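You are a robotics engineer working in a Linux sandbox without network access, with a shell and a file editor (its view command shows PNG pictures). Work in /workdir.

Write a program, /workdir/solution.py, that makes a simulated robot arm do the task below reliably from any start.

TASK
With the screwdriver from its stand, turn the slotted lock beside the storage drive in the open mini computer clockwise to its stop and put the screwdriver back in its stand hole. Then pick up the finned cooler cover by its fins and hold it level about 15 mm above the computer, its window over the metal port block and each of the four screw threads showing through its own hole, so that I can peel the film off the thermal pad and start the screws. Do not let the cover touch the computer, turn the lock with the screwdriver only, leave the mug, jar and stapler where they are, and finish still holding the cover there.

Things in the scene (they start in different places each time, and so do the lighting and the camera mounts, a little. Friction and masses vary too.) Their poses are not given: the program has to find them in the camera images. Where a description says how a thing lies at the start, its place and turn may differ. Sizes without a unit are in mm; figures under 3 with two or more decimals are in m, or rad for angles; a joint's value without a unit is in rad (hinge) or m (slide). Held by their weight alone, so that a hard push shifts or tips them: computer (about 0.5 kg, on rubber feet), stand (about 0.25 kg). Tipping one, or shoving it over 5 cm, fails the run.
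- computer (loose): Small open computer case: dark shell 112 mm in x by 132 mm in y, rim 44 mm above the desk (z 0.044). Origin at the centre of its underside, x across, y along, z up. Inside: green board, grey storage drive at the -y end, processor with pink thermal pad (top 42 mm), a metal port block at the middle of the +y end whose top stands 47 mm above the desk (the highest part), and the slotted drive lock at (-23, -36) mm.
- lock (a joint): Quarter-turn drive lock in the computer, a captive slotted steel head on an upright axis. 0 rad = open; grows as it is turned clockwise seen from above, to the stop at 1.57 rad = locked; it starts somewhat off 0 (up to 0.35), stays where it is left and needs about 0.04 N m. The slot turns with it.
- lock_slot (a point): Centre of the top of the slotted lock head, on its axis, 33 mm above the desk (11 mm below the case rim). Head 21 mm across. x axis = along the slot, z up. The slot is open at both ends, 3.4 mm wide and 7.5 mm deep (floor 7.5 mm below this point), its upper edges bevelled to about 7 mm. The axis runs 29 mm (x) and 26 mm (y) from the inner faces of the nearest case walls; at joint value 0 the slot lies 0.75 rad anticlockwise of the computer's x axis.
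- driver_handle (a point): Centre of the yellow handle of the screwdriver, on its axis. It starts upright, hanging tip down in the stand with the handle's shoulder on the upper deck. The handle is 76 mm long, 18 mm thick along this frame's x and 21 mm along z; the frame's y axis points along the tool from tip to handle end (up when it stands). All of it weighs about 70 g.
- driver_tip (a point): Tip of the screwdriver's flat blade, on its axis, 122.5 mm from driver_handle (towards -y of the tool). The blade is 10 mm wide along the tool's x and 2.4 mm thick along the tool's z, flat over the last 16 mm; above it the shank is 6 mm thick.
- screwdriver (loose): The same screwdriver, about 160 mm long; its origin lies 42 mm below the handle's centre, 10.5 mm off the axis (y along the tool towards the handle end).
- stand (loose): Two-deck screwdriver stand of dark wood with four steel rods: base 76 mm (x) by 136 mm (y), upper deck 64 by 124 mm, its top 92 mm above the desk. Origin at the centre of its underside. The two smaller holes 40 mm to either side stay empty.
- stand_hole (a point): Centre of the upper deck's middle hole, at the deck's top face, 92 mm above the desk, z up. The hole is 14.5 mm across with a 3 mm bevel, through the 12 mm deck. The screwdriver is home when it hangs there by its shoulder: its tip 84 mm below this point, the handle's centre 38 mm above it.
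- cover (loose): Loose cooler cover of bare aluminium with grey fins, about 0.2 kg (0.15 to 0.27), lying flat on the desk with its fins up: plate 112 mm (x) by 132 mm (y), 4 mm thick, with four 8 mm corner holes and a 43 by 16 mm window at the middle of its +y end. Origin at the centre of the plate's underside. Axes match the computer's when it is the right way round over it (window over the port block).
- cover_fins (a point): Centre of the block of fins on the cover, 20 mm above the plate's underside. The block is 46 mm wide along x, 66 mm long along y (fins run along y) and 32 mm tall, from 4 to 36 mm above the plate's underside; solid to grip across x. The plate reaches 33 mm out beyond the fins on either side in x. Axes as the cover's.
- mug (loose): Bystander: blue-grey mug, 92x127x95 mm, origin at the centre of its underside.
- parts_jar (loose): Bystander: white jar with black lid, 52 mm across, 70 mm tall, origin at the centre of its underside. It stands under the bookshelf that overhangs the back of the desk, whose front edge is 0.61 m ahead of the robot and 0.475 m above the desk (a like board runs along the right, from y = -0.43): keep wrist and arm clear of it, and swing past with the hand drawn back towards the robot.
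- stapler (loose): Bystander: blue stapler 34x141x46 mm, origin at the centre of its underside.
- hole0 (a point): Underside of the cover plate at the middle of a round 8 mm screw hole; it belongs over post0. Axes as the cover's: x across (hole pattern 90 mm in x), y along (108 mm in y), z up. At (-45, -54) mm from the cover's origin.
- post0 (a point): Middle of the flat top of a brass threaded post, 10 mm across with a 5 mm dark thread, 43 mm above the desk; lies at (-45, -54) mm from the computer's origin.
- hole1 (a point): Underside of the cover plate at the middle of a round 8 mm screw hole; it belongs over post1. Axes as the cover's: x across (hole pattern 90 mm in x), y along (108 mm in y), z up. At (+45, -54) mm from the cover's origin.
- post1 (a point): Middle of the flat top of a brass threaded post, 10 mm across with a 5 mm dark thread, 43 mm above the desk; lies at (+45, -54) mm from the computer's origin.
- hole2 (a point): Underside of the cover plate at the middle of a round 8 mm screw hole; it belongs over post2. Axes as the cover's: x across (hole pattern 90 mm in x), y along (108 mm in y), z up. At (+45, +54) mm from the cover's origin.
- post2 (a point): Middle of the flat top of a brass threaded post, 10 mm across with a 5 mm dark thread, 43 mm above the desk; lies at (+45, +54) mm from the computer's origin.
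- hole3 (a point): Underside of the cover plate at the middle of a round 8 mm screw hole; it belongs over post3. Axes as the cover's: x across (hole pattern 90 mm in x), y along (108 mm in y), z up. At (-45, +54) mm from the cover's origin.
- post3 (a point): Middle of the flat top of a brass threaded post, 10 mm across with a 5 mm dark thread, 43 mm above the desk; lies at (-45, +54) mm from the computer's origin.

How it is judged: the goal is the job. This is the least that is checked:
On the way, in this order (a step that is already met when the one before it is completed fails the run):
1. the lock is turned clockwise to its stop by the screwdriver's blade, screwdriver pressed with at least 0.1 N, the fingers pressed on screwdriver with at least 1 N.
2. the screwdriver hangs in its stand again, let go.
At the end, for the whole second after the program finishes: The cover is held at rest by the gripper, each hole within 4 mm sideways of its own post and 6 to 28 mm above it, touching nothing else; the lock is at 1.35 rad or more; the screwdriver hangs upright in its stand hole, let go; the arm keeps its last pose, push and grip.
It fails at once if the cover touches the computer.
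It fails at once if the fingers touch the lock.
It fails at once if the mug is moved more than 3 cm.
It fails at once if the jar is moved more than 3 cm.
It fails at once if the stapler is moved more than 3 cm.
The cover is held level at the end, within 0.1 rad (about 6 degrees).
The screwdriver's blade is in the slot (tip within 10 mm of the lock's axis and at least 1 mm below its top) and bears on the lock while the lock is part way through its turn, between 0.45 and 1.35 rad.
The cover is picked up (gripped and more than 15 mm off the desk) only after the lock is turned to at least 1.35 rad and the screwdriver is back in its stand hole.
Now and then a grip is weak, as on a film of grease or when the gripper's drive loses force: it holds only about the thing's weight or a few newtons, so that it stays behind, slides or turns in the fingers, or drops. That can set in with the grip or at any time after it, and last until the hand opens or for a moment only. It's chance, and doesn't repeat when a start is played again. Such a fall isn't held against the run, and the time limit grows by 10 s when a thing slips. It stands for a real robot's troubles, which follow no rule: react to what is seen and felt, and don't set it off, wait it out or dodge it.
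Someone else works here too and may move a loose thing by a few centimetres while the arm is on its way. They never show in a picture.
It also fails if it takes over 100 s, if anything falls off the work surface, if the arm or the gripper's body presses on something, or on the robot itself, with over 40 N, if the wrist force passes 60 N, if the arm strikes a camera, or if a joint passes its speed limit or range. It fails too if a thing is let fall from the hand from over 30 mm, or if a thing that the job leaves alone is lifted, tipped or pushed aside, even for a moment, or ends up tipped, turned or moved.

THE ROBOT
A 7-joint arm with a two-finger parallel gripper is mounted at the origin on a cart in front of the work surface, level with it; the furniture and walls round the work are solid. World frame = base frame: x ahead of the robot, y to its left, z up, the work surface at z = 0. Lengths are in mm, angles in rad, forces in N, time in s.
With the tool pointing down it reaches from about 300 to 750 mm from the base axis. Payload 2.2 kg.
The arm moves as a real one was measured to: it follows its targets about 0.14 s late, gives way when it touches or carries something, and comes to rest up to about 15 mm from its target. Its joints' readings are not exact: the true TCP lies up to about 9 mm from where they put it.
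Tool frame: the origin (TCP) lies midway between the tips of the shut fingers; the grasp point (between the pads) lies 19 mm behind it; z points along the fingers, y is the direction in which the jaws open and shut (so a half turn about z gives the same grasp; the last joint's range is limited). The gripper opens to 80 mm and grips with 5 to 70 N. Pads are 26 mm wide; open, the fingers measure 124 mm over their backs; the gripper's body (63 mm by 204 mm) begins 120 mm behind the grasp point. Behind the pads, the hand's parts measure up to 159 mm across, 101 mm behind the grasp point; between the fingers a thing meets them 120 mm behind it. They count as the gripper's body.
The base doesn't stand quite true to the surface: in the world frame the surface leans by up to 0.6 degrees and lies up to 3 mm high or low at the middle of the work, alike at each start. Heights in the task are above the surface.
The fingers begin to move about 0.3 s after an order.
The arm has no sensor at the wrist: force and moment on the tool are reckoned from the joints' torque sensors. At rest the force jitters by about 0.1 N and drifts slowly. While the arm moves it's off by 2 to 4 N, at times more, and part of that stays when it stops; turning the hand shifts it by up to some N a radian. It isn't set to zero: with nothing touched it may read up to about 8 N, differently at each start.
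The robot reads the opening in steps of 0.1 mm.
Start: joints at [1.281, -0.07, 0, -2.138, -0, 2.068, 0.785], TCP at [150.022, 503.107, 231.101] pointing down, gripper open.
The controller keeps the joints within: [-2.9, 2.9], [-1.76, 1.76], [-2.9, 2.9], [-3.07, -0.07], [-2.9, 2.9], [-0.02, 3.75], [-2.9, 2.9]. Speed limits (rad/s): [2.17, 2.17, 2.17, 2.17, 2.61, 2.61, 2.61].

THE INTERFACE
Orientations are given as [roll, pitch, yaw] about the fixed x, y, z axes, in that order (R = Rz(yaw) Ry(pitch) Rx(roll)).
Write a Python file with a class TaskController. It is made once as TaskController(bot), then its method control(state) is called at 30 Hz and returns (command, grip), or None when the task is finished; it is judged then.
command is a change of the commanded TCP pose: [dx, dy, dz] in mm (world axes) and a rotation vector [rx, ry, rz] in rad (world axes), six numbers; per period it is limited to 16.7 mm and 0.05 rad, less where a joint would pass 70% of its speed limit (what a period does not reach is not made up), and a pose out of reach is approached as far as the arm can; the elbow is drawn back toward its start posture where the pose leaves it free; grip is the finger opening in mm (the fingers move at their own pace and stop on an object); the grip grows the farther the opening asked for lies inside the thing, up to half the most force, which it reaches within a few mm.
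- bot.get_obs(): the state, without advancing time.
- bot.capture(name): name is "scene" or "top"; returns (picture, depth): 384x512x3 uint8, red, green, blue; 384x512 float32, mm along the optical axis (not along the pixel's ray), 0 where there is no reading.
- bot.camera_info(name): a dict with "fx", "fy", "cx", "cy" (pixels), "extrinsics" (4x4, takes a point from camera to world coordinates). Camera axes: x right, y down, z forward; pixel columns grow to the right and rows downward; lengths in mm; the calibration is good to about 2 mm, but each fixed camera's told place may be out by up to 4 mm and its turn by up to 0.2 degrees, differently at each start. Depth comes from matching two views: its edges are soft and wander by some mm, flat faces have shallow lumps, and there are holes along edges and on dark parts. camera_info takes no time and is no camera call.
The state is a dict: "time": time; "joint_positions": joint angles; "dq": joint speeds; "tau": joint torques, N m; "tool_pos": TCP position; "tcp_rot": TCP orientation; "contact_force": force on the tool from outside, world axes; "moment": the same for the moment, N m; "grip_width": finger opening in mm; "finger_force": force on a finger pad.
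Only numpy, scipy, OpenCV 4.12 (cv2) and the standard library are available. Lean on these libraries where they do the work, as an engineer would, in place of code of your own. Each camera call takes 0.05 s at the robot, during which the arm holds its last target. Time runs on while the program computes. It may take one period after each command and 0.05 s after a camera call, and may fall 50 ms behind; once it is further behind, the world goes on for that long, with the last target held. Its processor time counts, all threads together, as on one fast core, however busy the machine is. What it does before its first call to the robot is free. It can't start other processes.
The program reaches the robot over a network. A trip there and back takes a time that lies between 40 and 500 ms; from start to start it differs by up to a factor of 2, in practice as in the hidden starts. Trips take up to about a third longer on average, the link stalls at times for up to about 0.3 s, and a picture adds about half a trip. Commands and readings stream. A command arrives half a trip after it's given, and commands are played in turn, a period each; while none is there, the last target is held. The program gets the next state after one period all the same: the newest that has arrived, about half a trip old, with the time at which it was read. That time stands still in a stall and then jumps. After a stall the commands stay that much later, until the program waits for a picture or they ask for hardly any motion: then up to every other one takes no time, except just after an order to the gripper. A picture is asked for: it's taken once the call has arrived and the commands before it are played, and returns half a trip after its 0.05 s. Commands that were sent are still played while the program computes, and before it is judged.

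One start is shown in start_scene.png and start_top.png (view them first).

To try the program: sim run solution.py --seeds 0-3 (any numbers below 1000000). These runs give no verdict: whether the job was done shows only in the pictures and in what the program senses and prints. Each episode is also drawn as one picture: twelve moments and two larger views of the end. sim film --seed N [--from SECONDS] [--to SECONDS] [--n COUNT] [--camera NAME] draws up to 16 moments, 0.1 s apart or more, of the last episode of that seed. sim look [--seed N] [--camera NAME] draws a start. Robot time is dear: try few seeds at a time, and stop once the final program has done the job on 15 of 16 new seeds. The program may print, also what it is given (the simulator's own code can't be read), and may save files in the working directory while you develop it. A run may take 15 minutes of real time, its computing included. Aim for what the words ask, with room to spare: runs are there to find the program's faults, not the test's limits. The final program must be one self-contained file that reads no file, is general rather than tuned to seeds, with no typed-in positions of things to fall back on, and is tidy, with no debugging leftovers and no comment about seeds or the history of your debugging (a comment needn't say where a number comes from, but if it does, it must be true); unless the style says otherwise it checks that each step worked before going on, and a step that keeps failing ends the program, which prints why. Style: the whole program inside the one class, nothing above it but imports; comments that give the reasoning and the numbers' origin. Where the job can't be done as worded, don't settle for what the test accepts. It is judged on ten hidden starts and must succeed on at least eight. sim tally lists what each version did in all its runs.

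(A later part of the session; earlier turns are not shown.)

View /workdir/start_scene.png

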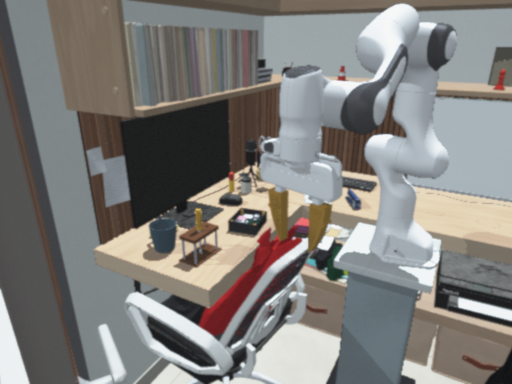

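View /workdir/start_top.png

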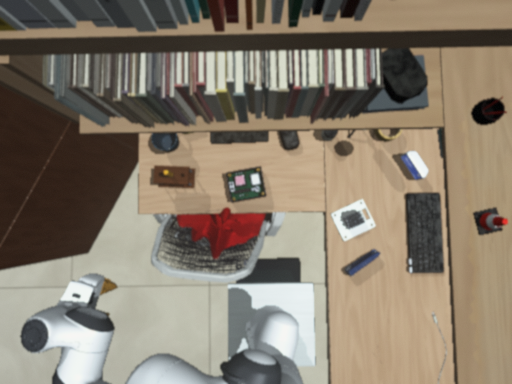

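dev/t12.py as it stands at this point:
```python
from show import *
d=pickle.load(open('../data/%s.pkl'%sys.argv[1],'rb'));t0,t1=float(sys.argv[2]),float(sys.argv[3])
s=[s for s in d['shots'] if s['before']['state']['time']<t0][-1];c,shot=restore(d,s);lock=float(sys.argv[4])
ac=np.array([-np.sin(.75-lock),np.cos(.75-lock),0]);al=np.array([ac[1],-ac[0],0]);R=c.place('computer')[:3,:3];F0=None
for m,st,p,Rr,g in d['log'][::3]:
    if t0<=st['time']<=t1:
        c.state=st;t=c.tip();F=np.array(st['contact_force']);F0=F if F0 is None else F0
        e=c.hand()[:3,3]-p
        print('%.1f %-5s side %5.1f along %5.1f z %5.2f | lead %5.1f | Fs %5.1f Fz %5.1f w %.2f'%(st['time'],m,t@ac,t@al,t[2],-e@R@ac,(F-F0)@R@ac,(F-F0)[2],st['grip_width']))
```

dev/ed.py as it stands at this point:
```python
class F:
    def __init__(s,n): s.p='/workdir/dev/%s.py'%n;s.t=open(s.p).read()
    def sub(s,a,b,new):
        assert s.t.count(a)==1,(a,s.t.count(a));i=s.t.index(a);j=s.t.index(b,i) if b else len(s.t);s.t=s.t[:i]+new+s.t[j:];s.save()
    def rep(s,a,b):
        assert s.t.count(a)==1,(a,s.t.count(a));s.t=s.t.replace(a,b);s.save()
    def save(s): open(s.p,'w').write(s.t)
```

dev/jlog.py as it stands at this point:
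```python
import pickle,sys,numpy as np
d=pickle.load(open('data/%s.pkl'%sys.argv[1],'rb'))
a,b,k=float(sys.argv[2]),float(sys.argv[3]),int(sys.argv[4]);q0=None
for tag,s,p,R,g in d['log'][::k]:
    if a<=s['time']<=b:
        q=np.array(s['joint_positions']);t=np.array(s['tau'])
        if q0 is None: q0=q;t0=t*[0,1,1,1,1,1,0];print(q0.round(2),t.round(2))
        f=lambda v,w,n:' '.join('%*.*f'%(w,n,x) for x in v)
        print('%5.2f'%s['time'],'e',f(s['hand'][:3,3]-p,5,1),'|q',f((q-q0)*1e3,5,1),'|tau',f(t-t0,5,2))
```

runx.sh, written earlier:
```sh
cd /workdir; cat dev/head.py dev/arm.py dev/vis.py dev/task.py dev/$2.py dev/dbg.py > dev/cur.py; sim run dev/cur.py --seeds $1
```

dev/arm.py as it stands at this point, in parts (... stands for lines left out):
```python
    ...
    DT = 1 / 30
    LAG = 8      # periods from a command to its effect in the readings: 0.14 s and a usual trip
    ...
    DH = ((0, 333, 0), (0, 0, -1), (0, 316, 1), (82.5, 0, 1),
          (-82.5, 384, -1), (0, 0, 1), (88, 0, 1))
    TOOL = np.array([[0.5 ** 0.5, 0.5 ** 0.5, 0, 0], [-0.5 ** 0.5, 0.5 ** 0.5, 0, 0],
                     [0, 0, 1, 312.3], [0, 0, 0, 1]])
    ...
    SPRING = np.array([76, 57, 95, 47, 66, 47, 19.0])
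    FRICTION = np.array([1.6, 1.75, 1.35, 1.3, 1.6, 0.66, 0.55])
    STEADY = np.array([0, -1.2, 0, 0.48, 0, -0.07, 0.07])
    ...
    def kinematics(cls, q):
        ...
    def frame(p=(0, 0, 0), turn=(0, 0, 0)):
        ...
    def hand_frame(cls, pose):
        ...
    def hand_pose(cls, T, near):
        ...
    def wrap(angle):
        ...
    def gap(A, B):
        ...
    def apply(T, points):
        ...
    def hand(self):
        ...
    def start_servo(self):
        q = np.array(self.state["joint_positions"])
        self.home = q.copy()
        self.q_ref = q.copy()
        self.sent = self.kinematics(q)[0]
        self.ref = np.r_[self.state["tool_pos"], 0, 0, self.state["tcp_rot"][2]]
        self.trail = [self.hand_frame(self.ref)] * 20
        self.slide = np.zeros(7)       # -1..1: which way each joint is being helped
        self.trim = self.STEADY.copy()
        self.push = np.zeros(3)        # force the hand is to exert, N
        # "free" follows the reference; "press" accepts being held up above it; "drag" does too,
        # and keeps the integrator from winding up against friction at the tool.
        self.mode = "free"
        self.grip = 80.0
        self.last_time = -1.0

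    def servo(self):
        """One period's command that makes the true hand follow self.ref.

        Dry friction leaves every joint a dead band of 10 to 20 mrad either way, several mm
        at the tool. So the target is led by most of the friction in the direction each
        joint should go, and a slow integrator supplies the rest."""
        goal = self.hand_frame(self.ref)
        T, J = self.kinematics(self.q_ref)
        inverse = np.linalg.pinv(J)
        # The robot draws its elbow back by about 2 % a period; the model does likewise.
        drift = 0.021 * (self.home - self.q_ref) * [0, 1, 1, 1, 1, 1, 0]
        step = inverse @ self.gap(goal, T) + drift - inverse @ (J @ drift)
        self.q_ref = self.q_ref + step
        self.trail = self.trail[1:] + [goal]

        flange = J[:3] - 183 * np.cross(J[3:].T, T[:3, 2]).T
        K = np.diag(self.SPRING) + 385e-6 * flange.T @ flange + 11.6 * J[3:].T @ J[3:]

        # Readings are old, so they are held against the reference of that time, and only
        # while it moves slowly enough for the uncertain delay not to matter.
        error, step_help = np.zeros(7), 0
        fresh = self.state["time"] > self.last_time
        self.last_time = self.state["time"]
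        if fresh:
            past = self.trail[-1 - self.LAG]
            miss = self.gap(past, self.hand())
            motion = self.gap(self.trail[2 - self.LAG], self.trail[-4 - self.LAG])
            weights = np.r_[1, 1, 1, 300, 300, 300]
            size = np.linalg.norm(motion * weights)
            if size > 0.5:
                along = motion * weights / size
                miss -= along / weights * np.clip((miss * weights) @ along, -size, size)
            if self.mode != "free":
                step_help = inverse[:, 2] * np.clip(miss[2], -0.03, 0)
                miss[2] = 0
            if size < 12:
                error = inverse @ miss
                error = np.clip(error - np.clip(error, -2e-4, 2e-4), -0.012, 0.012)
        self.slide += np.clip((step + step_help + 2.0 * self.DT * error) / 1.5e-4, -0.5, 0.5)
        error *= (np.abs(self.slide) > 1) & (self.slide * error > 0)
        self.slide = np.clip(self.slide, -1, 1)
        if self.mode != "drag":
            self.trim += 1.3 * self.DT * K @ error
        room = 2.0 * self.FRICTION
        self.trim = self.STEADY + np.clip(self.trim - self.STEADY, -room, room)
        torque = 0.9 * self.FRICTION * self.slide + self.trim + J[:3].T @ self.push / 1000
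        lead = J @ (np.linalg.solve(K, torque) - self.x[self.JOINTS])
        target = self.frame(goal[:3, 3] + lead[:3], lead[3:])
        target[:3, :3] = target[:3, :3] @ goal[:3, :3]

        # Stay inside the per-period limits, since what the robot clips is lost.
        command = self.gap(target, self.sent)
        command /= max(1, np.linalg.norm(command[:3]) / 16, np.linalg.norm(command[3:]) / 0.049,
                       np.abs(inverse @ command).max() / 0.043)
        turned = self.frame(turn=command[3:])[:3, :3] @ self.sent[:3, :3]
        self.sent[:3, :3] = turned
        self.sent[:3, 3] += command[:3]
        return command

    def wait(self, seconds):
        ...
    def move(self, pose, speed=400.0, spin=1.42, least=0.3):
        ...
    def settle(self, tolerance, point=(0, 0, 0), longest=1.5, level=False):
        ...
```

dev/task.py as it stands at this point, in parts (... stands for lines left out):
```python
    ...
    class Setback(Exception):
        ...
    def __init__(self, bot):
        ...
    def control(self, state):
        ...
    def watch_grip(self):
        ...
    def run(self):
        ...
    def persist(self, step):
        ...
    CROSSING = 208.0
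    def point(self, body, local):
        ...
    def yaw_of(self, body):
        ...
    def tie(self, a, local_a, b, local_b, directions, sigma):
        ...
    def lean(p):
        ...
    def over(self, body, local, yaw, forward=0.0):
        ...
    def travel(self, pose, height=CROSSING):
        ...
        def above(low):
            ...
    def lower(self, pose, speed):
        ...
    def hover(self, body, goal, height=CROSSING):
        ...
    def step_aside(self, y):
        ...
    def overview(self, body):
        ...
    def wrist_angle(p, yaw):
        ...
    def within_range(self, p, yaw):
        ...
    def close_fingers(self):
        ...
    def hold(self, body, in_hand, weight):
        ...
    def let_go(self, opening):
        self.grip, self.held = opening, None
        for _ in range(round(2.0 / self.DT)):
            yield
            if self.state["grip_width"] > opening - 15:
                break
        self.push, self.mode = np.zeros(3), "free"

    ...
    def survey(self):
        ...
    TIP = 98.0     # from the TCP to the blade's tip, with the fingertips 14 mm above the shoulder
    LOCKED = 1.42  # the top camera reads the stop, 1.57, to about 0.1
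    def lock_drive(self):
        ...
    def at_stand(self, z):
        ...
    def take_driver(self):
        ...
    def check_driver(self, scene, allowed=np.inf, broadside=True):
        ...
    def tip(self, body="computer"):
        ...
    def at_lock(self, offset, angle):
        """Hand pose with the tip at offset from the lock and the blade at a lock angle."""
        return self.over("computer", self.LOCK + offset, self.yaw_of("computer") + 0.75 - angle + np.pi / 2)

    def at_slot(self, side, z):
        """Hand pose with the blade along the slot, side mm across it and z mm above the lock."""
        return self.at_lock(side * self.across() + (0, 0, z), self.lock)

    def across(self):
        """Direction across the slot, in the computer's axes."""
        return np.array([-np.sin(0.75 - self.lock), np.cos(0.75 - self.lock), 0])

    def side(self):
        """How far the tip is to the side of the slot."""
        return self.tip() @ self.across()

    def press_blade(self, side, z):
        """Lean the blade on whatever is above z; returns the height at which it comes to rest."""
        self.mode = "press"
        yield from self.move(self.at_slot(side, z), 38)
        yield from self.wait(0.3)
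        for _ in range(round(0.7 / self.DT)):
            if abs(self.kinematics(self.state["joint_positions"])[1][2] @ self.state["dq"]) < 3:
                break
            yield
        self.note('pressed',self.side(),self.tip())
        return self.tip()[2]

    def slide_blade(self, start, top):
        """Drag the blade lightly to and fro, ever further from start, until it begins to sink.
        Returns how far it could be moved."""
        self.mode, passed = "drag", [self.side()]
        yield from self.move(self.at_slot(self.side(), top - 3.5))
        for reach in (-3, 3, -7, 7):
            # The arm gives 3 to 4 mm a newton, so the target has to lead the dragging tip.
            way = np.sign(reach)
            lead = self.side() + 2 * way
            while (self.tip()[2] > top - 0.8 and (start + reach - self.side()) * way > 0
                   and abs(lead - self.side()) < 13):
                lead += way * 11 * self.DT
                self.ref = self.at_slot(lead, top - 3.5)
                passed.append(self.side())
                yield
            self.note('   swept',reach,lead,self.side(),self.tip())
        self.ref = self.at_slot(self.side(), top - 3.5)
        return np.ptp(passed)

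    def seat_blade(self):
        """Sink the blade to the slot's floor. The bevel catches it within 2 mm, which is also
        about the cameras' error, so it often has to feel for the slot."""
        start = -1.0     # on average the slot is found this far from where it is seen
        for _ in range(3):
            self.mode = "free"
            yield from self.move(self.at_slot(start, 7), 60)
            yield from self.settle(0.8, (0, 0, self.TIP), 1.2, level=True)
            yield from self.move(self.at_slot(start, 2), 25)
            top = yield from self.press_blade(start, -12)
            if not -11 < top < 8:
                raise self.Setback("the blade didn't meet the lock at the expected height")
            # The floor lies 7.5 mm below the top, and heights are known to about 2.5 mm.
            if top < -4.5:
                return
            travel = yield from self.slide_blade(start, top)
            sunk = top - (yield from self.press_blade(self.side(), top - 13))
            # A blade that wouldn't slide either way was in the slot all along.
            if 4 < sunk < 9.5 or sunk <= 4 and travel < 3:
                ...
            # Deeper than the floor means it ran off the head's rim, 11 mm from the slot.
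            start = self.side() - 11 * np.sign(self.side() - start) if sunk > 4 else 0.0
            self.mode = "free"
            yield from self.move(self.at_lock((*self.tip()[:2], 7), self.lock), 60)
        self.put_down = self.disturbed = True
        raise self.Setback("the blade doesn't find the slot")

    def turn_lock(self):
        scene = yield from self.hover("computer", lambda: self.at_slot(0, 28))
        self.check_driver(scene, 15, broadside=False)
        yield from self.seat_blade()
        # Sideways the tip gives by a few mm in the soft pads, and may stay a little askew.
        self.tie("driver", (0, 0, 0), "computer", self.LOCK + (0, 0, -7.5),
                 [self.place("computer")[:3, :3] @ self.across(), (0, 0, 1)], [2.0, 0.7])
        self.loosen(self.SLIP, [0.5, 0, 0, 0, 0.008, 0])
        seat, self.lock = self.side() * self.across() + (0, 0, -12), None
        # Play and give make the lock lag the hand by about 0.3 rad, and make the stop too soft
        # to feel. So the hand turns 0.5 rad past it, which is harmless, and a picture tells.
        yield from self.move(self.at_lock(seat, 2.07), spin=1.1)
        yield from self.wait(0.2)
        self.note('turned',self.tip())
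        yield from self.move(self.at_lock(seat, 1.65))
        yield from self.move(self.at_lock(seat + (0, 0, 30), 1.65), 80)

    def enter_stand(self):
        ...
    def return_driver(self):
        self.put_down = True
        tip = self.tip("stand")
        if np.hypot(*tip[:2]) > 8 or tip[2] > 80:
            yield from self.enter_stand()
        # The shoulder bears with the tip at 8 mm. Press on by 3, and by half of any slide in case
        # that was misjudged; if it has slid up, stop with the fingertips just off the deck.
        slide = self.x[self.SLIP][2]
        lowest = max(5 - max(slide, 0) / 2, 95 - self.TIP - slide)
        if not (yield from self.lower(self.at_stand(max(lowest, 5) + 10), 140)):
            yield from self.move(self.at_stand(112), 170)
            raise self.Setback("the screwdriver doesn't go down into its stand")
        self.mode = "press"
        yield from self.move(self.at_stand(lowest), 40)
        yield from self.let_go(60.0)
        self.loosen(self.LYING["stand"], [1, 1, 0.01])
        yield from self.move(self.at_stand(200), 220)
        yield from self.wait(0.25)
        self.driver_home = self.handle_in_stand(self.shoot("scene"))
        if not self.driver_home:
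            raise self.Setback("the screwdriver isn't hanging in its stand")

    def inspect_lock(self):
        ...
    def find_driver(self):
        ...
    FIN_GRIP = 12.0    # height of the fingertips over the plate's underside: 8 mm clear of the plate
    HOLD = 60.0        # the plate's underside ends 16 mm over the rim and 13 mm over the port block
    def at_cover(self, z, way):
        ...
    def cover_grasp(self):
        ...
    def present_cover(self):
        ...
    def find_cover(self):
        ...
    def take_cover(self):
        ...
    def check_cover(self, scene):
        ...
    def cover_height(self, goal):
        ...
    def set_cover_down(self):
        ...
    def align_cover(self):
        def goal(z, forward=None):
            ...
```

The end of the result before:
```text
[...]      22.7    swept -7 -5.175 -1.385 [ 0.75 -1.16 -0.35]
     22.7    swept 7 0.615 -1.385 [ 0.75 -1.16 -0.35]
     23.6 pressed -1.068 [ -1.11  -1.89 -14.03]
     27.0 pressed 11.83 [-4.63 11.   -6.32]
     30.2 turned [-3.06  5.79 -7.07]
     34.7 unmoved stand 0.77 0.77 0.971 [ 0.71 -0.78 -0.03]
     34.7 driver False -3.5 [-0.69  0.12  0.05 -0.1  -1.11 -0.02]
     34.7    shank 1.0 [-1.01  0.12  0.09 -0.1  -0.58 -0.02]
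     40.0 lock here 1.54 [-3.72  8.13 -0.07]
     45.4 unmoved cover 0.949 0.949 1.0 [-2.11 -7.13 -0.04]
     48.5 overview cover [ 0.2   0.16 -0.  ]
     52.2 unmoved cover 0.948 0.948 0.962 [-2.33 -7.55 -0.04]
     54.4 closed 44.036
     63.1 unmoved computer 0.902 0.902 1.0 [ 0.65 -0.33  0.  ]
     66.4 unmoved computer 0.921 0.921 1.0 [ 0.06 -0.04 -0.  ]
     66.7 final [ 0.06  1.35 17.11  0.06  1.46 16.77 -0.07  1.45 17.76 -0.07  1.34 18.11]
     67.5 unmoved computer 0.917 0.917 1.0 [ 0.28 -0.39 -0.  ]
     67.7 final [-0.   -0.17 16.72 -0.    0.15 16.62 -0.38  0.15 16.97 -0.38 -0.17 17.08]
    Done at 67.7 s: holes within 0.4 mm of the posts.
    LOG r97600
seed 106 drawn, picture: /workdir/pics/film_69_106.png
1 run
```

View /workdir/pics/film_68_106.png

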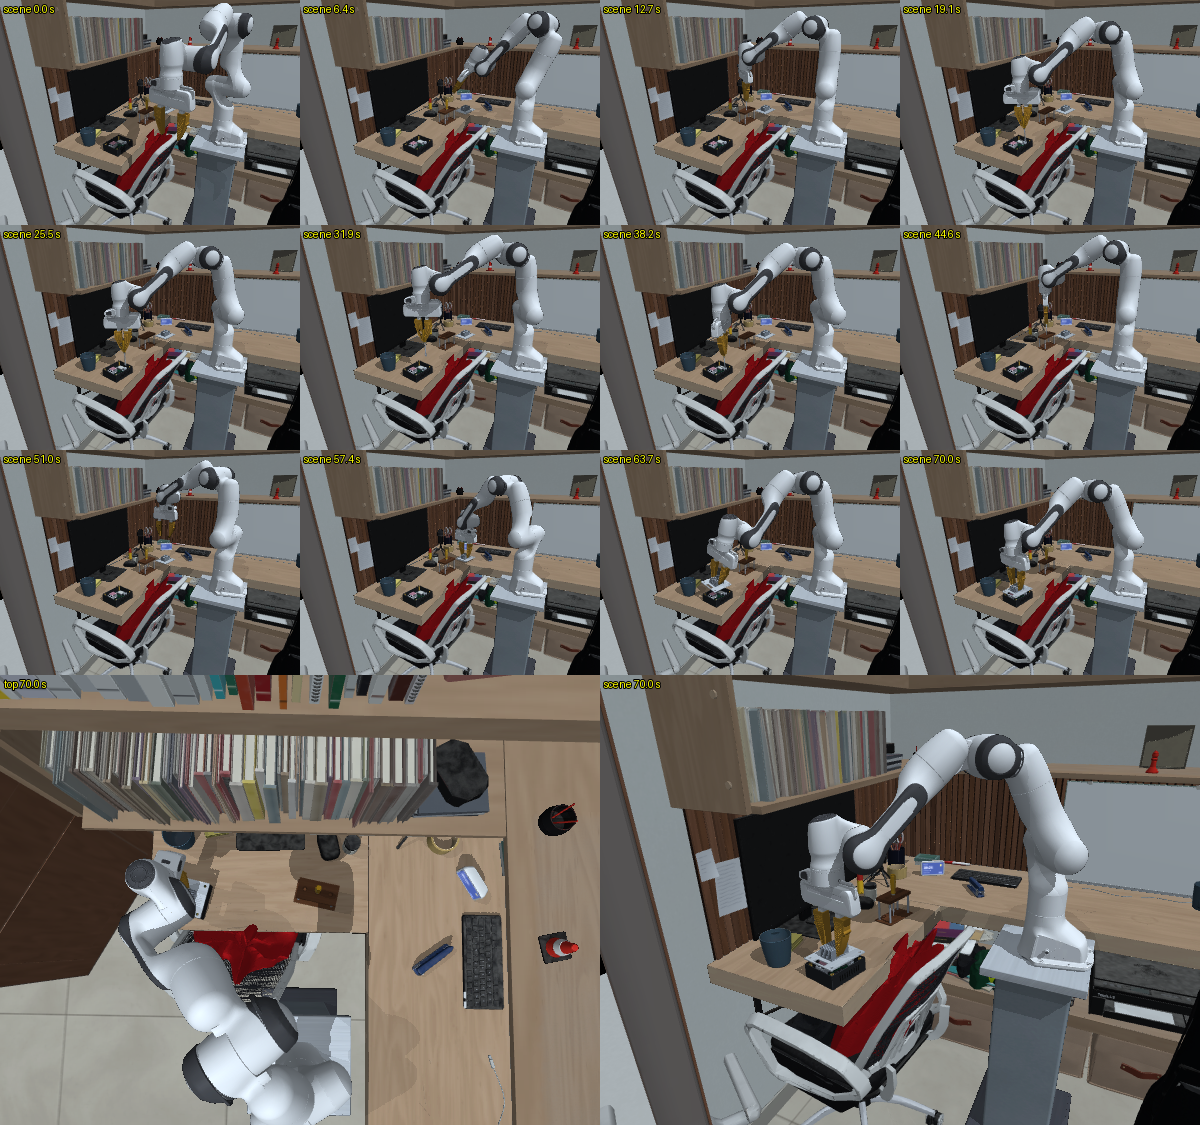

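```bash
cd /workdir/dev; python3 t12.py r97600 19.0 27.1 .217
```

```text
19.1 press side  -1.7 along  -0.6 z  4.84 | lead   0.7 | Fs   0.0 Fz   0.0 w 16.16
19.1 press side  -1.7 along  -0.8 z  3.96 | lead   0.7 | Fs  -0.3 Fz  -0.2 w 16.16
19.1 press side  -1.7 along  -0.8 z  3.96 | lead   0.7 | Fs  -0.3 Fz  -0.2 w 16.16
19.4 press side  -1.7 along  -0.7 z  1.15 | lead   0.6 | Fs   1.2 Fz   2.0 w 16.16
19.4 press side  -1.6 along  -0.7 z  1.15 | lead   0.6 | Fs   1.6 Fz   2.1 w 16.16
19.6 press side  -1.6 along  -0.5 z  0.97 | lead   0.6 | Fs   1.1 Fz   4.2 w 16.26
19.6 press side  -1.6 along  -0.4 z  0.82 | lead   0.5 | Fs   1.1 Fz   5.8 w 16.26
19.8 press side  -1.6 along  -0.4 z  0.72 | lead   0.5 | Fs   0.5 Fz   7.0 w 16.26
19.9 press side  -1.5 along  -0.3 z  0.71 | lead   0.5 | Fs   0.5 Fz   7.4 w 16.26
19.9 drag  side  -1.5 along  -0.2 z  0.72 | lead   0.2 | Fs   0.8 Fz   7.3 w 16.36
20.1 drag  side  -1.5 along  -0.2 z  0.71 | lead  -0.0 | Fs   0.7 Fz   7.5 w 16.36
20.1 drag  side  -1.5 along  -0.2 z  0.70 | lead  -0.1 | Fs   0.6 Fz   7.5 w 16.36
20.3 drag  side  -1.5 along  -0.1 z  0.77 | lead  -3.2 | Fs   0.7 Fz   6.3 w 16.36
20.4 drag  side  -1.6 along  -0.3 z  1.15 | lead  -4.2 | Fs   1.0 Fz   1.4 w 16.26
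20.4 drag  side  -1.6 along  -0.4 z  1.26 | lead  -5.2 | Fs   1.2 Fz   1.0 w 16.26
20.6 drag  side  -1.9 along  -0.4 z  1.24 | lead  -5.8 | Fs   1.5 Fz   1.9 w 16.26
20.6 drag  side  -3.2 along  -0.1 z  1.29 | lead  -5.4 | Fs   2.5 Fz   1.2 w 16.26
20.8 drag  side  -5.6 along   1.3 z  1.43 | lead   4.5 | Fs   1.2 Fz   0.4 w 16.16
20.9 drag  side  -8.3 along   2.2 z  1.42 | lead   8.1 | Fs   2.9 Fz  -0.7 w 16.16
20.9 drag  side  -9.9 along   2.7 z  1.30 | lead  10.8 | Fs   2.8 Fz  -2.6 w 16.16
21.1 drag  side -10.9 along   2.3 z  0.79 | lead  12.8 | Fs   0.8 Fz  -3.1 w 16.16
21.1 drag  side  -8.0 along   1.6 z  0.63 | lead  10.9 | Fs   0.2 Fz  -1.4 w 16.16
21.2 drag  side  -6.1 along   1.1 z  0.32 | lead   9.6 | Fs  -2.4 Fz   1.0 w 16.16
21.4 drag  side  -6.0 along   1.1 z  0.34 | lead  10.2 | Fs  -3.3 Fz  -0.2 w 16.16
21.5 drag  side  -5.7 along   1.1 z  0.34 | lead  11.0 | Fs  -3.5 Fz  -0.0 w 16.16
21.6 drag  side  -4.7 along   0.9 z  0.30 | lead  11.0 | Fs  -2.8 Fz   0.5 w 16.16
21.6 drag  side  -3.4 along   0.6 z  0.30 | lead  10.8 | Fs  -1.7 Fz  -0.6 w 16.16
21.7 drag  side  -2.2 along   0.3 z  0.30 | lead  10.7 | Fs  -2.3 Fz  -0.8 w 16.16
21.9 drag  side  -1.0 along   0.1 z  0.29 | lead  10.7 | Fs  -0.5 Fz  -0.7 w 16.16
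21.9 drag  side  -0.2 along  -0.1 z  0.29 | lead  10.9 | Fs  -1.2 Fz  -0.2 w 16.16
22.1 drag  side   0.9 along  -0.3 z  0.28 | lead  10.9 | Fs  -0.6 Fz  -0.1 w 16.16
22.1 drag  side   2.0 along  -0.4 z  0.28 | lead  11.0 | Fs  -1.9 Fz  -0.9 w 16.16
22.2 drag  side   2.9 along  -0.6 z  0.27 | lead  -4.4 | Fs  -2.7 Fz   0.5 w 16.16
22.4 drag  side   4.4 along  -0.8 z  0.26 | lead  -7.0 | Fs  -2.9 Fz  -0.0 w 16.16
22.4 drag  side   5.2 along  -0.9 z  0.26 | lead  -8.9 | Fs  -2.6 Fz  -0.4 w 16.16
22.5 drag  side   4.8 along  -0.8 z  0.23 | lead  -9.6 | Fs   0.6 Fz  -1.1 w 16.16
22.6 drag  side   1.1 along  -0.3 z -0.04 | lead  -6.9 | Fs   1.7 Fz  -0.4 w 16.16
22.7 press side  -3.3 along   0.4 z -0.50 | lead   1.6 | Fs   1.0 Fz   0.2 w 16.16
22.9 press side  -5.8 along   1.5 z -0.73 | lead   4.3 | Fs   1.3 Fz  -0.8 w 16.16
22.9 press side  -6.3 along   1.6 z -1.11 | lead   4.9 | Fs   1.6 Fz  -1.2 w 16.16
23.1 press side  -6.2 along   1.5 z -1.30 | lead   4.8 | Fs   0.9 Fz  -1.0 w 16.16
23.1 press side  -5.4 along   0.9 z -2.35 | lead   3.9 | Fs   1.5 Fz  -1.3 w 16.16
23.2 press side  -3.5 along  -0.2 z -5.72 | lead   2.1 | Fs   0.6 Fz  -0.0 w 16.16
23.4 press side  -2.5 along  -1.2 z -9.66 | lead   1.2 | Fs   0.5 Fz   1.1 w 16.16
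23.4 press side  -2.0 along  -1.8 z -12.69 | lead   0.7 | Fs   0.1 Fz  -0.9 w 16.16
23.6 press side  -1.2 along  -2.0 z -13.96 | lead  -0.1 | Fs  -0.2 Fz  -0.1 w 16.16
23.6 free  side  -0.9 along  -1.4 z -13.90 | lead  -0.3 | Fs  -0.8 Fz   0.1 w 16.16
23.8 free  side  -0.7 along  -0.7 z -13.72 | lead  -0.3 | Fs   0.2 Fz   0.3 w 16.16
23.8 free  side  -0.7 along  -0.5 z -13.62 | lead  -0.3 | Fs  -0.3 Fz   0.6 w 16.16
23.9 free  side  -0.7 along   0.0 z -13.27 | lead  -0.3 | Fs   0.5 Fz  -1.0 w 16.16
24.1 free  side  -0.5 along   0.5 z -10.77 | lead  -0.5 | Fs   1.0 Fz  -1.1 w 16.16
24.1 free  side  -0.3 along   0.5 z -5.78 | lead  -0.1 | Fs  -0.1 Fz  -2.3 w 16.16
24.2 free  side  -0.1 along   0.5 z  0.42 | lead   4.9 | Fs   0.5 Fz  -1.6 w 16.16
24.3 free  side  -0.1 along   0.4 z  5.26 | lead   9.2 | Fs  -0.6 Fz  -0.7 w 16.16
24.5 free  side  -0.0 along  -0.1 z  8.34 | lead  10.0 | Fs  -0.8 Fz  -2.1 w 16.16
24.6 free  side   1.8 along  -0.8 z  8.31 | lead   8.2 | Fs   0.1 Fz  -1.8 w 16.16
24.6 free  side   5.9 along  -1.8 z  7.98 | lead   4.1 | Fs  -0.4 Fz  -2.0 w 16.16
24.7 free  side  10.2 along  -2.5 z  7.59 | lead  -0.3 | Fs   2.4 Fz  -0.9 w 16.16
24.9 free  side  12.1 along  -3.4 z  6.81 | lead  -2.2 | Fs   2.3 Fz  -0.6 w 16.16
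24.9 free  side  11.8 along  -3.5 z  6.36 | lead  -1.9 | Fs   3.5 Fz   0.2 w 16.16
25.1 free  side  11.9 along  -2.9 z  6.49 | lead  -1.9 | Fs   2.3 Fz  -0.1 w 16.16
25.1 free  side  11.9 along  -2.2 z  6.76 | lead  -2.0 | Fs   2.7 Fz   0.2 w 16.16
25.2 free  side  11.5 along  -1.6 z  6.94 | lead  -1.6 | Fs   1.5 Fz  -0.2 w 16.16
25.3 free  side  10.5 along  -0.9 z  7.03 | lead  -0.6 | Fs   0.7 Fz  -0.3 w 16.16
25.4 free  side   8.7 along  -0.1 z  7.05 | lead   1.1 | Fs  -0.5 Fz  -1.0 w 16.16
25.5 free  side   7.7 along   0.4 z  7.04 | lead   2.0 | Fs  -0.4 Fz  -0.5 w 16.16
25.6 free  side   7.4 along   0.7 z  7.02 | lead   2.3 | Fs   0.2 Fz  -0.7 w 16.16
25.8 free  side   7.5 along   0.8 z  7.02 | lead   2.3 | Fs   0.4 Fz  -0.8 w 16.16
25.9 free  side   8.0 along   0.8 z  7.01 | lead   1.8 | Fs   1.1 Fz  -1.3 w 16.16
25.9 free  side   8.9 along   0.6 z  7.01 | lead   0.9 | Fs   1.2 Fz  -0.9 w 16.16
26.0 press side   9.8 along   0.3 z  6.80 | lead   0.0 | Fs   1.3 Fz  -0.6 w 16.16
26.1 press side  10.7 along  -0.1 z  5.72 | lead  -0.9 | Fs   1.5 Fz  -1.1 w 16.16
26.2 press side  11.1 along  -0.1 z  3.82 | lead  -1.3 | Fs   1.1 Fz  -2.0 w 16.16
26.4 press side  11.2 along  -0.0 z  1.87 | lead  -1.3 | Fs   1.6 Fz  -1.9 w 16.16
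26.4 press side  11.2 along   0.1 z  0.52 | lead  -1.4 | Fs   1.1 Fz  -1.9 w 16.16
26.6 press side  11.4 along   0.6 z -1.09 | lead  -1.5 | Fs   1.1 Fz  -1.0 w 16.16
26.6 press side  11.6 along   1.0 z -3.46 | lead  -1.7 | Fs   0.9 Fz  -0.3 w 16.16
26.8 press side  11.7 along   1.4 z -6.61 | lead  -1.8 | Fs   0.6 Fz   8.4 w 16.26
26.9 press side  11.8 along   1.5 z -6.52 | lead  -1.8 | Fs   0.4 Fz   6.6 w 16.26
26.9 press side  11.8 along   1.5 z -6.50 | lead  -1.8 | Fs   0.5 Fz   6.1 w 16.26
27.1 press side  11.8 along   1.6 z -6.31 | lead  -1.8 | Fs   0.8 Fz   3.9 w 16.26
```

```bash
cd /workdir/dev; python3 - <<'E'
from ed import F
h,a,v,t=F('head'),F('arm'),F('vis'),F('task')
a.rep('''        # "free" follows the reference; "press" accepts being held up above it; "drag" does too,
        # and keeps the integrator from winding up against friction at the tool.
        self.mode = "free"
''','''        self.pressing = False          # accept being held up above the reference
''')
a.rep('if self.mode != "free":','if self.pressing:')
a.rep('''        if self.mode != "drag":
            self.trim +=''','''        self.trim +=''')
t.sub('''    def across(self):''','''    def turn_lock''','''    def across(self):
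        """Direction across the slot, in the computer's axes."""
        return np.array([-np.sin(0.75 - self.lock), np.cos(0.75 - self.lock), 0])

    def tap(self, side):
        """Lean the blade on the lock with about 7 N. Returns where it came down, across the
        slot, and the height at which it came to rest."""
        self.pressing = False
        yield from self.move(self.at_lock((*self.tip()[:2], 6), self.lock), 60)
        yield from self.move(self.at_slot(side, 6), 12)
        yield from self.settle(0.8, (0, 0, self.TIP), level=True)
        yield from self.move(self.at_slot(side, 2), 25)
        self.pressing = True
        yield from self.move(self.at_slot(side, -13), 38)
        landed = self.tip() @ self.across()
        yield from self.wait(0.3)
        for _ in range(round(0.7 / self.DT)):
            if abs(self.kinematics(self.state["joint_positions"])[1][2] @ self.state["dq"]) < 3:
                break
            yield
        self.note('tap',side,landed,self.tip()@self.across(),self.tip())
        return landed, self.tip()[2]

    def seat_blade(self):
        """Sink the blade to the slot's floor. The bevel catches it within 2 mm, which is also
        about the cameras' error, so the likeliest places are tried in turn. It is lifted in
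        between, because a dragged blade can hook the lock and tow the computer."""
        places, taps = np.arange(-9, 9.1, 0.25), []
        # On average the slot is found 1 mm to one side of where it is seen.
        prior, aim = np.exp(-0.5 * ((places + 1) / 3) ** 2), -1.0
        for _ in range(7):
            side, z = yield from self.tap(aim)
            if z > 8 or z < -11.5 and not taps:
                raise self.Setback("the blade didn't meet the lock at the expected height")
            taps.append((side, z))
            # The floor lies 7.5 mm below the top, and heights are known to about 2.5 mm.
            inside = max(-0.5, *(z for _, z in taps)) - 4
            if -11.5 <= z < inside:
                return
            chance = prior.copy()
            for side, z in taps:
                away = np.abs(places - side)
                if z < -11.5:         # beside the head, whose radius is 10.5 mm
                    chance *= 0.01 + (away > 9)
                elif z < inside:      # that was the slot after all
                    chance *= 0.01 + (away < 1)
                else:
                    chance *= 1 - 0.95 * np.exp(-0.5 * (away / 1.7) ** 4)
            aim = places[np.convolve(chance, np.ones(11), "same").argmax()]
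        self.put_down = self.disturbed = True
        raise self.Setback("the blade doesn't find the slot")

''')
t.sub('''        # Sideways the tip gives''','''        # Play and give make''','''        self.loosen(self.SLIP, [0.5, 0, 0, 0, 0.008, 0])     # it may now sit a little askew
        seat, self.lock = self.tip() @ self.across() * self.across() + (0, 0, -12), None
''')
t.t=t.t.replace('self.mode = "free"','self.pressing = False').replace('self.mode = "press"','self.pressing = True').replace('self.push, self.mode = np.zeros(3), "free"','self.push, self.pressing = np.zeros(3), False');t.save()
d=F('dbg');d.rep("self.mode","('press' if self.pressing else 'free')")
E
grep -n "mode" arm.py task.py vis.py | grep -v model
cat > x5.py <<'E'

_U=TaskController
class TaskController(_U):
    def run(self):
        yield from self.survey()
        yield from self.persist(self.first)
    def first(self):
        if self.held and self.put_down: yield from self.return_driver()
        if not self.held: yield from self.take_driver()
        scene = yield from self.hover("computer", lambda: self.at_slot(0, 28))
        self.check_driver(scene,15,False)
        for e in (0,4,-4,7,-7):
            d=e*(self.place('computer')[:3,:3]@self.across())[:2]
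            self.x[22:24]+=d;self.note('INJECT',e)
            yield from self.seat_blade()
            self.x[22:24]-=d
            self.pressing=False
            yield from self.move(self.at_slot(0,20),80)
            if self.state['time']>82: break
        yield from self.move(self.at_slot(0,28),80)
        self.unmoved('computer',self.shoot('scene'))
E
cd ..; bash dev/runx.sh 106,1 x5 | grep -v "   top\|held\|shank"
```

```text
seed 106: ran (67.26 s, 0.21 s of it while the program computed)
  peaks (forces smoothed over 0.04 s; joint_speed as a share of its limit): {'wrist_N': 9.45, 'joint_speed': 0.51}
  printed:
      0.4 found [ 522.64  355.12   -0.16  535.47  -48.82   -0.2   490.35 -298.11    2.88] 0.217
      9.2 unmoved stand 0.794 0.794 0.894 [ 0.27 -1.06 -0.02]
     11.6 closed 16.16
     13.4 driver False -3.5 [-0.42 -0.   -0.08 -0.   -0.14 -0.  ]
     16.8 unmoved computer 0.924 0.924 0.971 [ 0.62 -0.59  0.  ]
     16.8 driver False -1.5 [ 0.13 -0.   -0.11  0.    0.43 -0.  ]
     16.8 INJECT 0
     20.3 tap -1.0 -2.016 -1.953 [-0.69 -2.68  0.83]
     24.2 tap 1.25 1.887 1.886 [-0.42  1.94 -6.34]
     24.9 INJECT 4
     28.9 tap -1.0 -3.646 -1.247 [-0.02 -1.46 -6.37]
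     29.6 INJECT -4
     33.6 tap -1.0 -0.415 -0.541 [-1.99 -1.8   0.91]
     37.6 tap -3.5 -3.516 -3.648 [  0.83  -3.75 -12.15]
     41.4 tap 6.75 8.189 6.34 [-2.67  5.79 -6.63]
     42.1 INJECT 7
     46.2 tap -1.0 -3.772 -2.147 [ 0.97 -1.92 -6.42]
     47.0 INJECT -7
     50.3 tap -1.0 -0.66 -0.811 [-1.63 -1.9   0.62]
     53.6 tap -3.75 -4.393 -3.349 [  0.77  -3.43 -13.43]
     57.1 tap 6.0 6.573 5.859 [-1.9   5.68  0.82]
     60.8 tap 4.75 3.52 4.339 [-3.53  2.95  0.87]
     64.5 tap 6.0 6.088 6.076 [-1.58  6.12 -6.52]
     65.8 unmoved computer 0.919 0.919 0.986 [ 0.52 -0.54  0.  ]
    LOG r97600
seed 1: ran (74.55 s, 0.33 s of it while the program computed)
  peaks (forces smoothed over 0.04 s; joint_speed as a share of its limit): {'wrist_N': 10.05, 'joint_speed': 0.52}
  printed:
      0.3 found [ 533.6  -287.74   -0.1   503.94  -27.49   -0.07  511.27  303.12    2.17] 0.24
      8.1 unmoved stand 0.719 0.719 0.791 [-1.3   2.84  0.01]
     10.4 closed 16.16
     12.2 driver False -0.5 [-0.77 -0.   -0.53  0.   -0.12 -0.  ]
     15.4 unmoved computer 0.63 0.63 0.853 [ 1.27 -1.7   0.01]
     15.4 driver False 0.5 [-1.64 -0.   -0.45  0.   -0.29 -0.  ]
     15.4 INJECT 0
     18.0 tap -1.0 -2.081 -2.23 [ 1.1  -1.94 -5.56]
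     18.7 INJECT 4
     21.8 tap -1.0 -0.915 -1.025 [-0.08 -1.22  1.65]
     25.5 tap -4.0 -6.187 -6.266 [ 3.64 -5.14 -5.49]
     26.2 INJECT -4
     30.1 tap -1.0 -3.29 -3.291 [ 0.67 -3.4   1.75]
     34.0 tap 0.25 1.028 1.69 [-2.2   0.7  -5.47]
     34.7 INJECT 7
     38.9 tap -1.0 -0.861 -0.866 [-1.69 -1.94  1.66]
     43.0 tap -4.0 -5.816 -6.386 [ 3.06 -5.61  1.56]
     46.5 tap 2.25 5.856 5.191 [ -3.46   4.01 -14.63]
     51.3 tap -4.5 -5.859 -6.604 [ 3.94 -5.36  1.61]
     55.1 tap -3.75 -3.579 -3.74 [ 1.73 -3.32  1.68]
     59.1 tap -7.75 -9.918 -10.021 [ 7.11 -7.5  -5.47]
     59.8 INJECT -7
     64.0 tap -1.0 -3.134 -3.416 [ 2.67 -2.42  1.73]
     68.0 tap 0.25 0.422 0.525 [-1.04  0.02  1.49]
     71.8 tap 3.25 3.422 4.222 [-4.44  2.35 -5.5 ]
     73.0 unmoved computer 0.6 0.6 0.806 [ 0.9  -1.16 -0.  ]
    LOG r96831
seed 1 drawn, picture: /workdir/pics/film_71_1.png
seed 106 drawn, picture: /workdir/pics/film_71_106.png
2 run
```

```bash
cd /workdir; python3 dev/jlog.py r96831 43.3 46 2;  python3 dev/jlog.py r97600 25.3 28.2 3
```

```text
[-0.57  0.25 -0.01 -1.98  0.    2.25 -1.77] [ -1.85 -35.28  -0.11  18.89   1.45   2.33  -0.46]
43.32 e   0.0   0.0  -2.0 |q   0.0   0.0   0.0   0.0   0.0   0.0   0.0 |tau -1.85  0.00  0.00  0.00  0.00  0.00 -0.46
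43.38 e  -0.0   0.2  -3.5 |q   0.0  -0.1   0.0   0.0   0.0  -0.1  -0.2 |tau -2.11 -1.18 -0.29  1.14  0.07 -0.19 -0.49
43.44 e  -0.1   0.3  -4.1 |q  -0.0  -0.4   0.0  -0.0  -0.0  -0.4  -0.4 |tau -2.59 -2.38 -0.68  2.82 -0.00 -0.21 -0.54
43.51 e  -0.2   0.4  -4.0 |q   0.0  -0.7   0.0   0.2   0.0  -1.3  -0.6 |tau -2.75 -3.35 -0.87  3.35 -0.11 -0.32 -0.56
43.58 e  -0.4   0.4  -3.8 |q  -0.0  -0.7   0.0   1.1   0.1  -3.5  -0.7 |tau -3.02 -4.56 -1.20  4.19 -0.12 -0.26 -0.57
43.64 e  -0.4   0.3  -3.6 |q  -0.0  -0.7   0.0   2.0   0.5  -5.7  -0.9 |tau -3.18 -5.63 -1.23  5.01 -0.15 -0.35 -0.58
43.71 e  -0.2  -0.2  -3.3 |q  -0.0  -0.7   0.0   3.1   0.6  -7.4  -1.0 |tau -3.02 -5.96 -1.10  5.01 -0.11 -0.42 -0.63
43.78 e   0.2  -0.9  -2.6 |q  -0.0  -0.7   0.0   5.1   0.6 -10.0  -1.0 |tau -3.39 -5.89 -1.43  4.82 -0.25 -0.47 -0.66
43.83 e   0.7  -1.7  -2.1 |q  -0.0  -0.7   0.0   6.5   0.6 -11.4  -1.1 |tau -3.47 -4.78 -1.56  3.67 -0.32 -0.65 -0.77
43.92 e   1.3  -2.6  -1.4 |q  -0.0  -0.7   0.0   8.6   0.7 -13.7  -1.5 |tau -2.32 -4.44 -0.45  3.38 -0.21 -0.62 -0.66
43.98 e   1.7  -3.1  -1.4 |q  -0.0  -0.7   0.3   8.7   0.7 -13.7  -1.7 |tau -1.46 -4.39  0.05  2.54 -0.40 -0.29 -0.34
44.05 e   2.5  -3.2  -1.4 |q   0.0  -0.7   1.6   8.6   0.7 -13.8  -1.6 |tau -1.43 -5.00 -0.45  2.59 -0.71  0.15  0.03
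44.12 e   3.4  -2.8  -1.4 |q   0.0  -0.7   3.5   8.6   0.7 -13.7  -1.6 |tau -1.07 -4.08 -0.38  1.72 -1.09  0.03  0.21
44.18 e   4.2  -2.6  -1.4 |q  -0.0  -0.7   5.1   8.6   0.8 -13.7  -1.7 |tau -1.55 -4.58 -0.98  2.00 -1.63  0.13  0.14
44.24 e   4.7  -2.7  -1.4 |q  -0.0  -0.7   6.0   8.5   0.7 -13.8  -1.6 |tau -1.19 -5.38 -0.69  2.61 -1.86  0.22  0.13
44.32 e   5.0  -2.7  -1.6 |q  -0.0  -0.7   6.6   8.2   0.7 -13.8  -1.6 |tau -1.25 -6.00 -0.83  2.58 -1.92  0.14  0.07
44.38 e   5.0  -2.8  -1.8 |q  -0.0  -1.0   6.9   7.4   0.7 -13.8  -1.7 |tau -1.25 -5.74 -0.88  2.87 -1.90  0.40  0.16
44.45 e   4.8  -2.7  -1.9 |q  -0.0  -1.7   7.2   6.1   0.8 -13.7  -1.7 |tau -1.09 -5.39 -0.71  2.54 -1.91  0.34  0.19
44.52 e   4.5  -2.4  -2.0 |q   0.1  -2.9   7.5   4.3   0.7 -13.7  -1.6 |tau -0.91 -6.16 -0.54  2.85 -1.83  0.29  0.15
44.57 e   4.2  -2.1  -1.9 |q   0.2  -4.2   7.6   2.6   0.7 -13.4  -1.6 |tau -0.57 -6.48 -0.23  2.82 -1.84  0.17  0.17
44.65 e   3.5  -1.9  -1.7 |q   0.3  -6.6   7.6  -0.5  -0.1 -12.8  -1.0 |tau -1.48 -6.35 -1.15  3.01 -1.88  0.26  0.12
44.72 e   2.8  -1.8  -1.5 |q   0.3  -8.8   7.6  -3.0  -1.4 -12.2   0.3 |tau -1.33 -6.28 -1.07  3.06 -1.82  0.31  0.14
44.77 e   2.4  -1.6  -1.4 |q   0.3 -10.4   7.6  -4.9  -2.0 -11.7   1.1 |tau -1.32 -6.53 -1.05  3.35 -1.78  0.31  0.15
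44.85 e   1.7  -1.4  -1.1 |q   0.3 -13.0   7.6  -8.0  -2.6 -11.0   2.1 |tau -0.89 -5.43 -0.68  2.48 -1.83  0.21  0.14
44.88 e   1.5  -1.2  -1.0 |q   0.3 -14.0   7.6  -9.1  -2.8 -10.7   2.4 |tau -0.80 -4.96 -0.58  2.01 -1.90  0.10  0.16
44.98 e   0.9  -1.0  -0.6 |q   0.3 -16.6   7.6 -12.1  -3.1  -9.8   3.3 |tau -1.00 -4.89 -0.83  2.04 -1.93  0.11  0.11
45.05 e   0.6  -0.8  -0.4 |q   0.3 -18.1   7.6 -13.8  -3.2  -9.2   3.8 |tau -1.30 -4.94 -1.12  2.28 -1.90  0.18  0.13
45.10 e   0.4  -0.7  -0.3 |q   0.3 -19.1   7.6 -14.9  -3.2  -8.8   4.3 |tau -0.97 -4.99 -0.77  2.35 -1.54  0.21  0.19
45.17 e   0.2  -0.5   0.2 |q   0.3 -20.5   7.6 -16.3  -3.2  -8.2   5.7 |tau -1.10 -4.61 -0.57  2.18 -0.80  0.24  0.24
45.23 e   0.0  -0.4   1.7 |q   0.3 -21.4   7.6 -17.4  -3.2  -7.7   7.5 |tau -1.27 -4.57 -0.58  2.20 -0.29  0.23  0.19
45.32 e  -0.2  -0.3   3.2 |q   0.3 -22.5   7.6 -18.7  -3.2  -7.2   9.5 |tau -1.75 -4.45 -1.00  1.95 -0.30  0.13  0.12
45.36 e  -0.3  -0.3   4.1 |q   0.3 -23.0   7.6 -19.2  -3.2  -6.9  10.2 |tau -2.07 -4.44 -1.39  1.91 -0.36  0.14  0.04
45.45 e  -0.4  -0.2   4.3 |q   0.3 -23.7   7.6 -20.2  -3.2  -6.4  11.2 |tau -2.10 -4.46 -1.36  1.79 -0.35  0.10  0.01
45.51 e  -0.5  -0.1   4.9 |q   0.3 -23.9   7.6 -20.7  -3.1  -6.0  11.6 |tau -1.96 -3.42 -1.26  1.78 -0.29  0.07  0.07
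45.58 e  -0.8   0.1   6.0 |q   0.3 -23.9   7.6 -22.6  -3.1  -4.4  11.6 |tau -1.55 -1.77 -0.66  1.60 -0.30  0.10 -0.26
45.65 e  -1.4   0.5   7.3 |q   0.3 -23.9   7.6 -25.5  -3.1  -1.9  11.6 |tau -1.34 -2.01 -0.27  2.41 -0.24  0.21 -0.55
45.72 e  -2.0   0.9   8.6 |q   0.3 -23.9   7.6 -28.8  -3.1   1.0  11.6 |tau -0.74 -1.82  0.28  2.02 -0.22  0.09 -0.58
45.78 e  -2.5   1.2  10.0 |q   0.3 -23.9   7.6 -31.4  -3.1   3.1  11.3 |tau -1.20 -1.88 -0.06  2.13 -0.21  0.10 -0.65
45.84 e  -2.8   1.4  11.5 |q   0.3 -23.9   7.6 -33.0  -3.1   4.5  10.9 |tau -1.30 -1.20 -0.24  1.71 -0.21  0.15 -0.65
45.91 e  -3.0   1.5  12.4 |q   0.3 -23.7   7.6 -34.6  -2.9   6.6  10.3 |tau -1.30 -0.81 -0.17  1.81 -0.19  0.33 -0.54
45.98 e  -3.0   1.7  12.2 |q   0.3 -22.7   7.6 -36.7  -1.9  10.2   9.2 |tau -1.47 -0.69 -0.31  2.06 -0.06  0.37 -0.46
[ 0.57  0.22  0.01 -2.   -0.02  2.23 -0.55] [  1.01 -35.05   0.78  21.45   1.42   3.16  -0.76]
25.34 e  -1.3  -0.9   9.9 |q   0.0   0.0   0.0   0.0   0.0   0.0   0.0 |tau  1.01  0.00  0.00  0.00  0.00  0.00 -0.76
25.45 e  -0.1  -3.1   3.9 |q  -0.0   8.4  -3.8  -4.4   1.3  11.0  -3.1 |tau  1.31 -1.84  0.45  1.04 -0.13  0.15 -0.76
25.54 e   1.2  -4.5  -0.6 |q   0.0  16.2  -5.3  -5.7   1.4  18.1  -4.1 |tau  1.96 -1.83  0.87  0.38 -0.24 -0.13 -0.55
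25.65 e   1.7  -4.0  -3.5 |q   1.9  21.8  -5.3  -5.7   1.4  22.7  -4.1 |tau  2.72 -3.04  0.94  1.09 -1.67  0.13 -0.07
25.75 e   0.9  -2.0  -3.8 |q   7.1  22.3  -5.3  -5.8   1.4  23.5  -4.0 |tau  1.94 -4.80  0.43  1.27 -1.75  0.13  0.07
25.85 e  -0.3   0.5  -3.5 |q  12.8  21.9  -5.3  -5.8   1.4  24.0  -2.3 |tau  1.02 -5.57 -0.39  1.25 -1.82 -0.14  0.16
25.95 e  -1.2   2.3  -3.0 |q  16.7  21.1  -5.3  -5.7   1.4  24.0  -0.1 |tau  1.12 -4.97 -0.22  0.91 -1.77 -0.52  0.08
26.04 e  -1.8   3.1  -2.5 |q  18.5  20.2  -5.3  -5.8   1.4  23.3   1.4 |tau  1.19 -4.87 -0.23  0.96 -1.86 -0.63  0.07
26.14 e  -1.9   3.1  -2.0 |q  18.8  19.1  -5.5  -5.8   1.4  22.3   2.9 |tau  0.65 -5.10 -0.82  1.08 -2.04 -0.60  0.10
26.24 e  -1.4   2.3  -1.5 |q  18.8  18.2  -7.0  -5.8   1.1  21.7   4.0 |tau  0.73 -5.55 -0.62  1.36 -1.95 -0.48  0.08
26.35 e  -0.2   0.7  -1.0 |q  18.8  17.3 -10.2  -5.7   1.1  21.3   4.2 |tau -0.28 -5.40 -1.31  1.35 -1.61 -0.52  0.01
26.45 e   1.4  -1.4  -0.7 |q  18.8  16.7 -14.4  -5.8   1.1  21.3   4.2 |tau  0.49 -5.56 -0.19  1.02 -1.03 -0.67  0.17
26.55 e   2.3  -2.8  -0.4 |q  18.8  16.3 -17.1  -5.8   1.1  21.3   4.5 |tau  0.57 -5.31  0.10  1.31 -0.39 -0.45  0.07
26.64 e   2.3  -2.6  -0.3 |q  18.8  16.1 -17.2  -5.7   2.1  21.3   5.8 |tau  1.49 -5.04  0.95  1.45 -0.42 -0.11 -0.14
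26.75 e   1.6  -1.5  -0.1 |q  18.8  15.9 -15.1  -5.7   2.5  21.3   5.8 |tau  2.12 -4.80  1.42  1.14 -0.27 -0.05 -0.14
26.85 e   0.2   0.7  -0.1 |q  18.8  15.7 -11.1  -5.8   2.9  21.3   5.8 |tau  1.38 -5.34  0.63  1.12 -0.32 -0.06 -0.50
26.94 e  -0.9   2.3   0.0 |q  18.8  15.6  -8.0  -5.7   2.9  21.3   5.8 |tau  0.91 -4.74  0.17  0.45 -0.20 -0.20 -0.52
27.05 e  -1.4   3.0   0.1 |q  18.8  15.5  -6.6  -5.7   2.9  21.4   5.8 |tau  0.86 -4.68  0.07  0.50 -0.62 -0.03 -0.60
27.15 e  -1.3   3.0   0.1 |q  18.8  15.5  -6.7  -5.8   2.9  21.4   5.9 |tau  0.39 -4.82 -0.71  0.56 -1.59 -0.08 -0.57
27.25 e  -0.4   1.7   0.1 |q  18.8  15.4  -9.0  -5.8   2.1  21.5   5.2 |tau -0.01 -4.34 -0.90  0.04 -1.74 -0.15 -0.57
27.34 e   1.1  -0.5   0.1 |q  18.8  15.4 -13.2  -5.7   2.0  21.6   3.0 |tau  1.36 -3.56  0.75 -0.28 -1.53 -0.13 -0.66
27.43 e   2.2  -2.0   0.1 |q  18.8  15.4 -16.2  -5.7   2.0  21.6   1.2 |tau  0.48 -4.31 -0.19  0.04 -1.77 -0.18 -0.58
27.56 e   2.5  -2.5   0.1 |q  18.9  15.4 -17.1  -5.8   2.0  21.6   0.9 |tau  1.49 -4.13  0.60  0.12 -1.35 -0.14 -0.20
27.64 e   2.3  -2.2   1.8 |q  19.2  15.4 -16.9  -5.8   2.0  21.6   1.1 |tau  2.26 -3.82  1.45 -0.09 -0.58 -0.05  0.12
27.67 e   2.1  -1.9   3.7 |q  19.4  15.4 -16.6  -5.7   2.0  21.6   1.8 |tau  2.44 -3.85  1.72 -0.00 -0.25  0.02  0.11
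27.84 e  -0.6   1.6   3.9 |q  21.1  15.4 -11.6  -6.4   3.6  21.7   7.6 |tau  1.67 -3.39  0.89  0.65 -0.17  0.18  0.03
27.95 e  -1.9   2.5   4.7 |q  22.1  15.4 -10.4  -8.1   3.9  22.7   9.3 |tau  2.02 -1.93  1.26  0.43 -0.14  0.17  0.06
28.02 e  -2.4   2.3   7.1 |q  22.3  15.4 -10.4 -10.6   4.0  24.8   9.7 |tau  1.59 -2.20  0.87  1.02 -0.29  0.26 -0.01
28.14 e  -3.1   1.8   9.4 |q  22.3  15.5 -10.5 -14.7   4.0  28.4   9.8 |tau -0.69 -2.19 -1.54  0.57 -1.38 -0.04 -0.36
```

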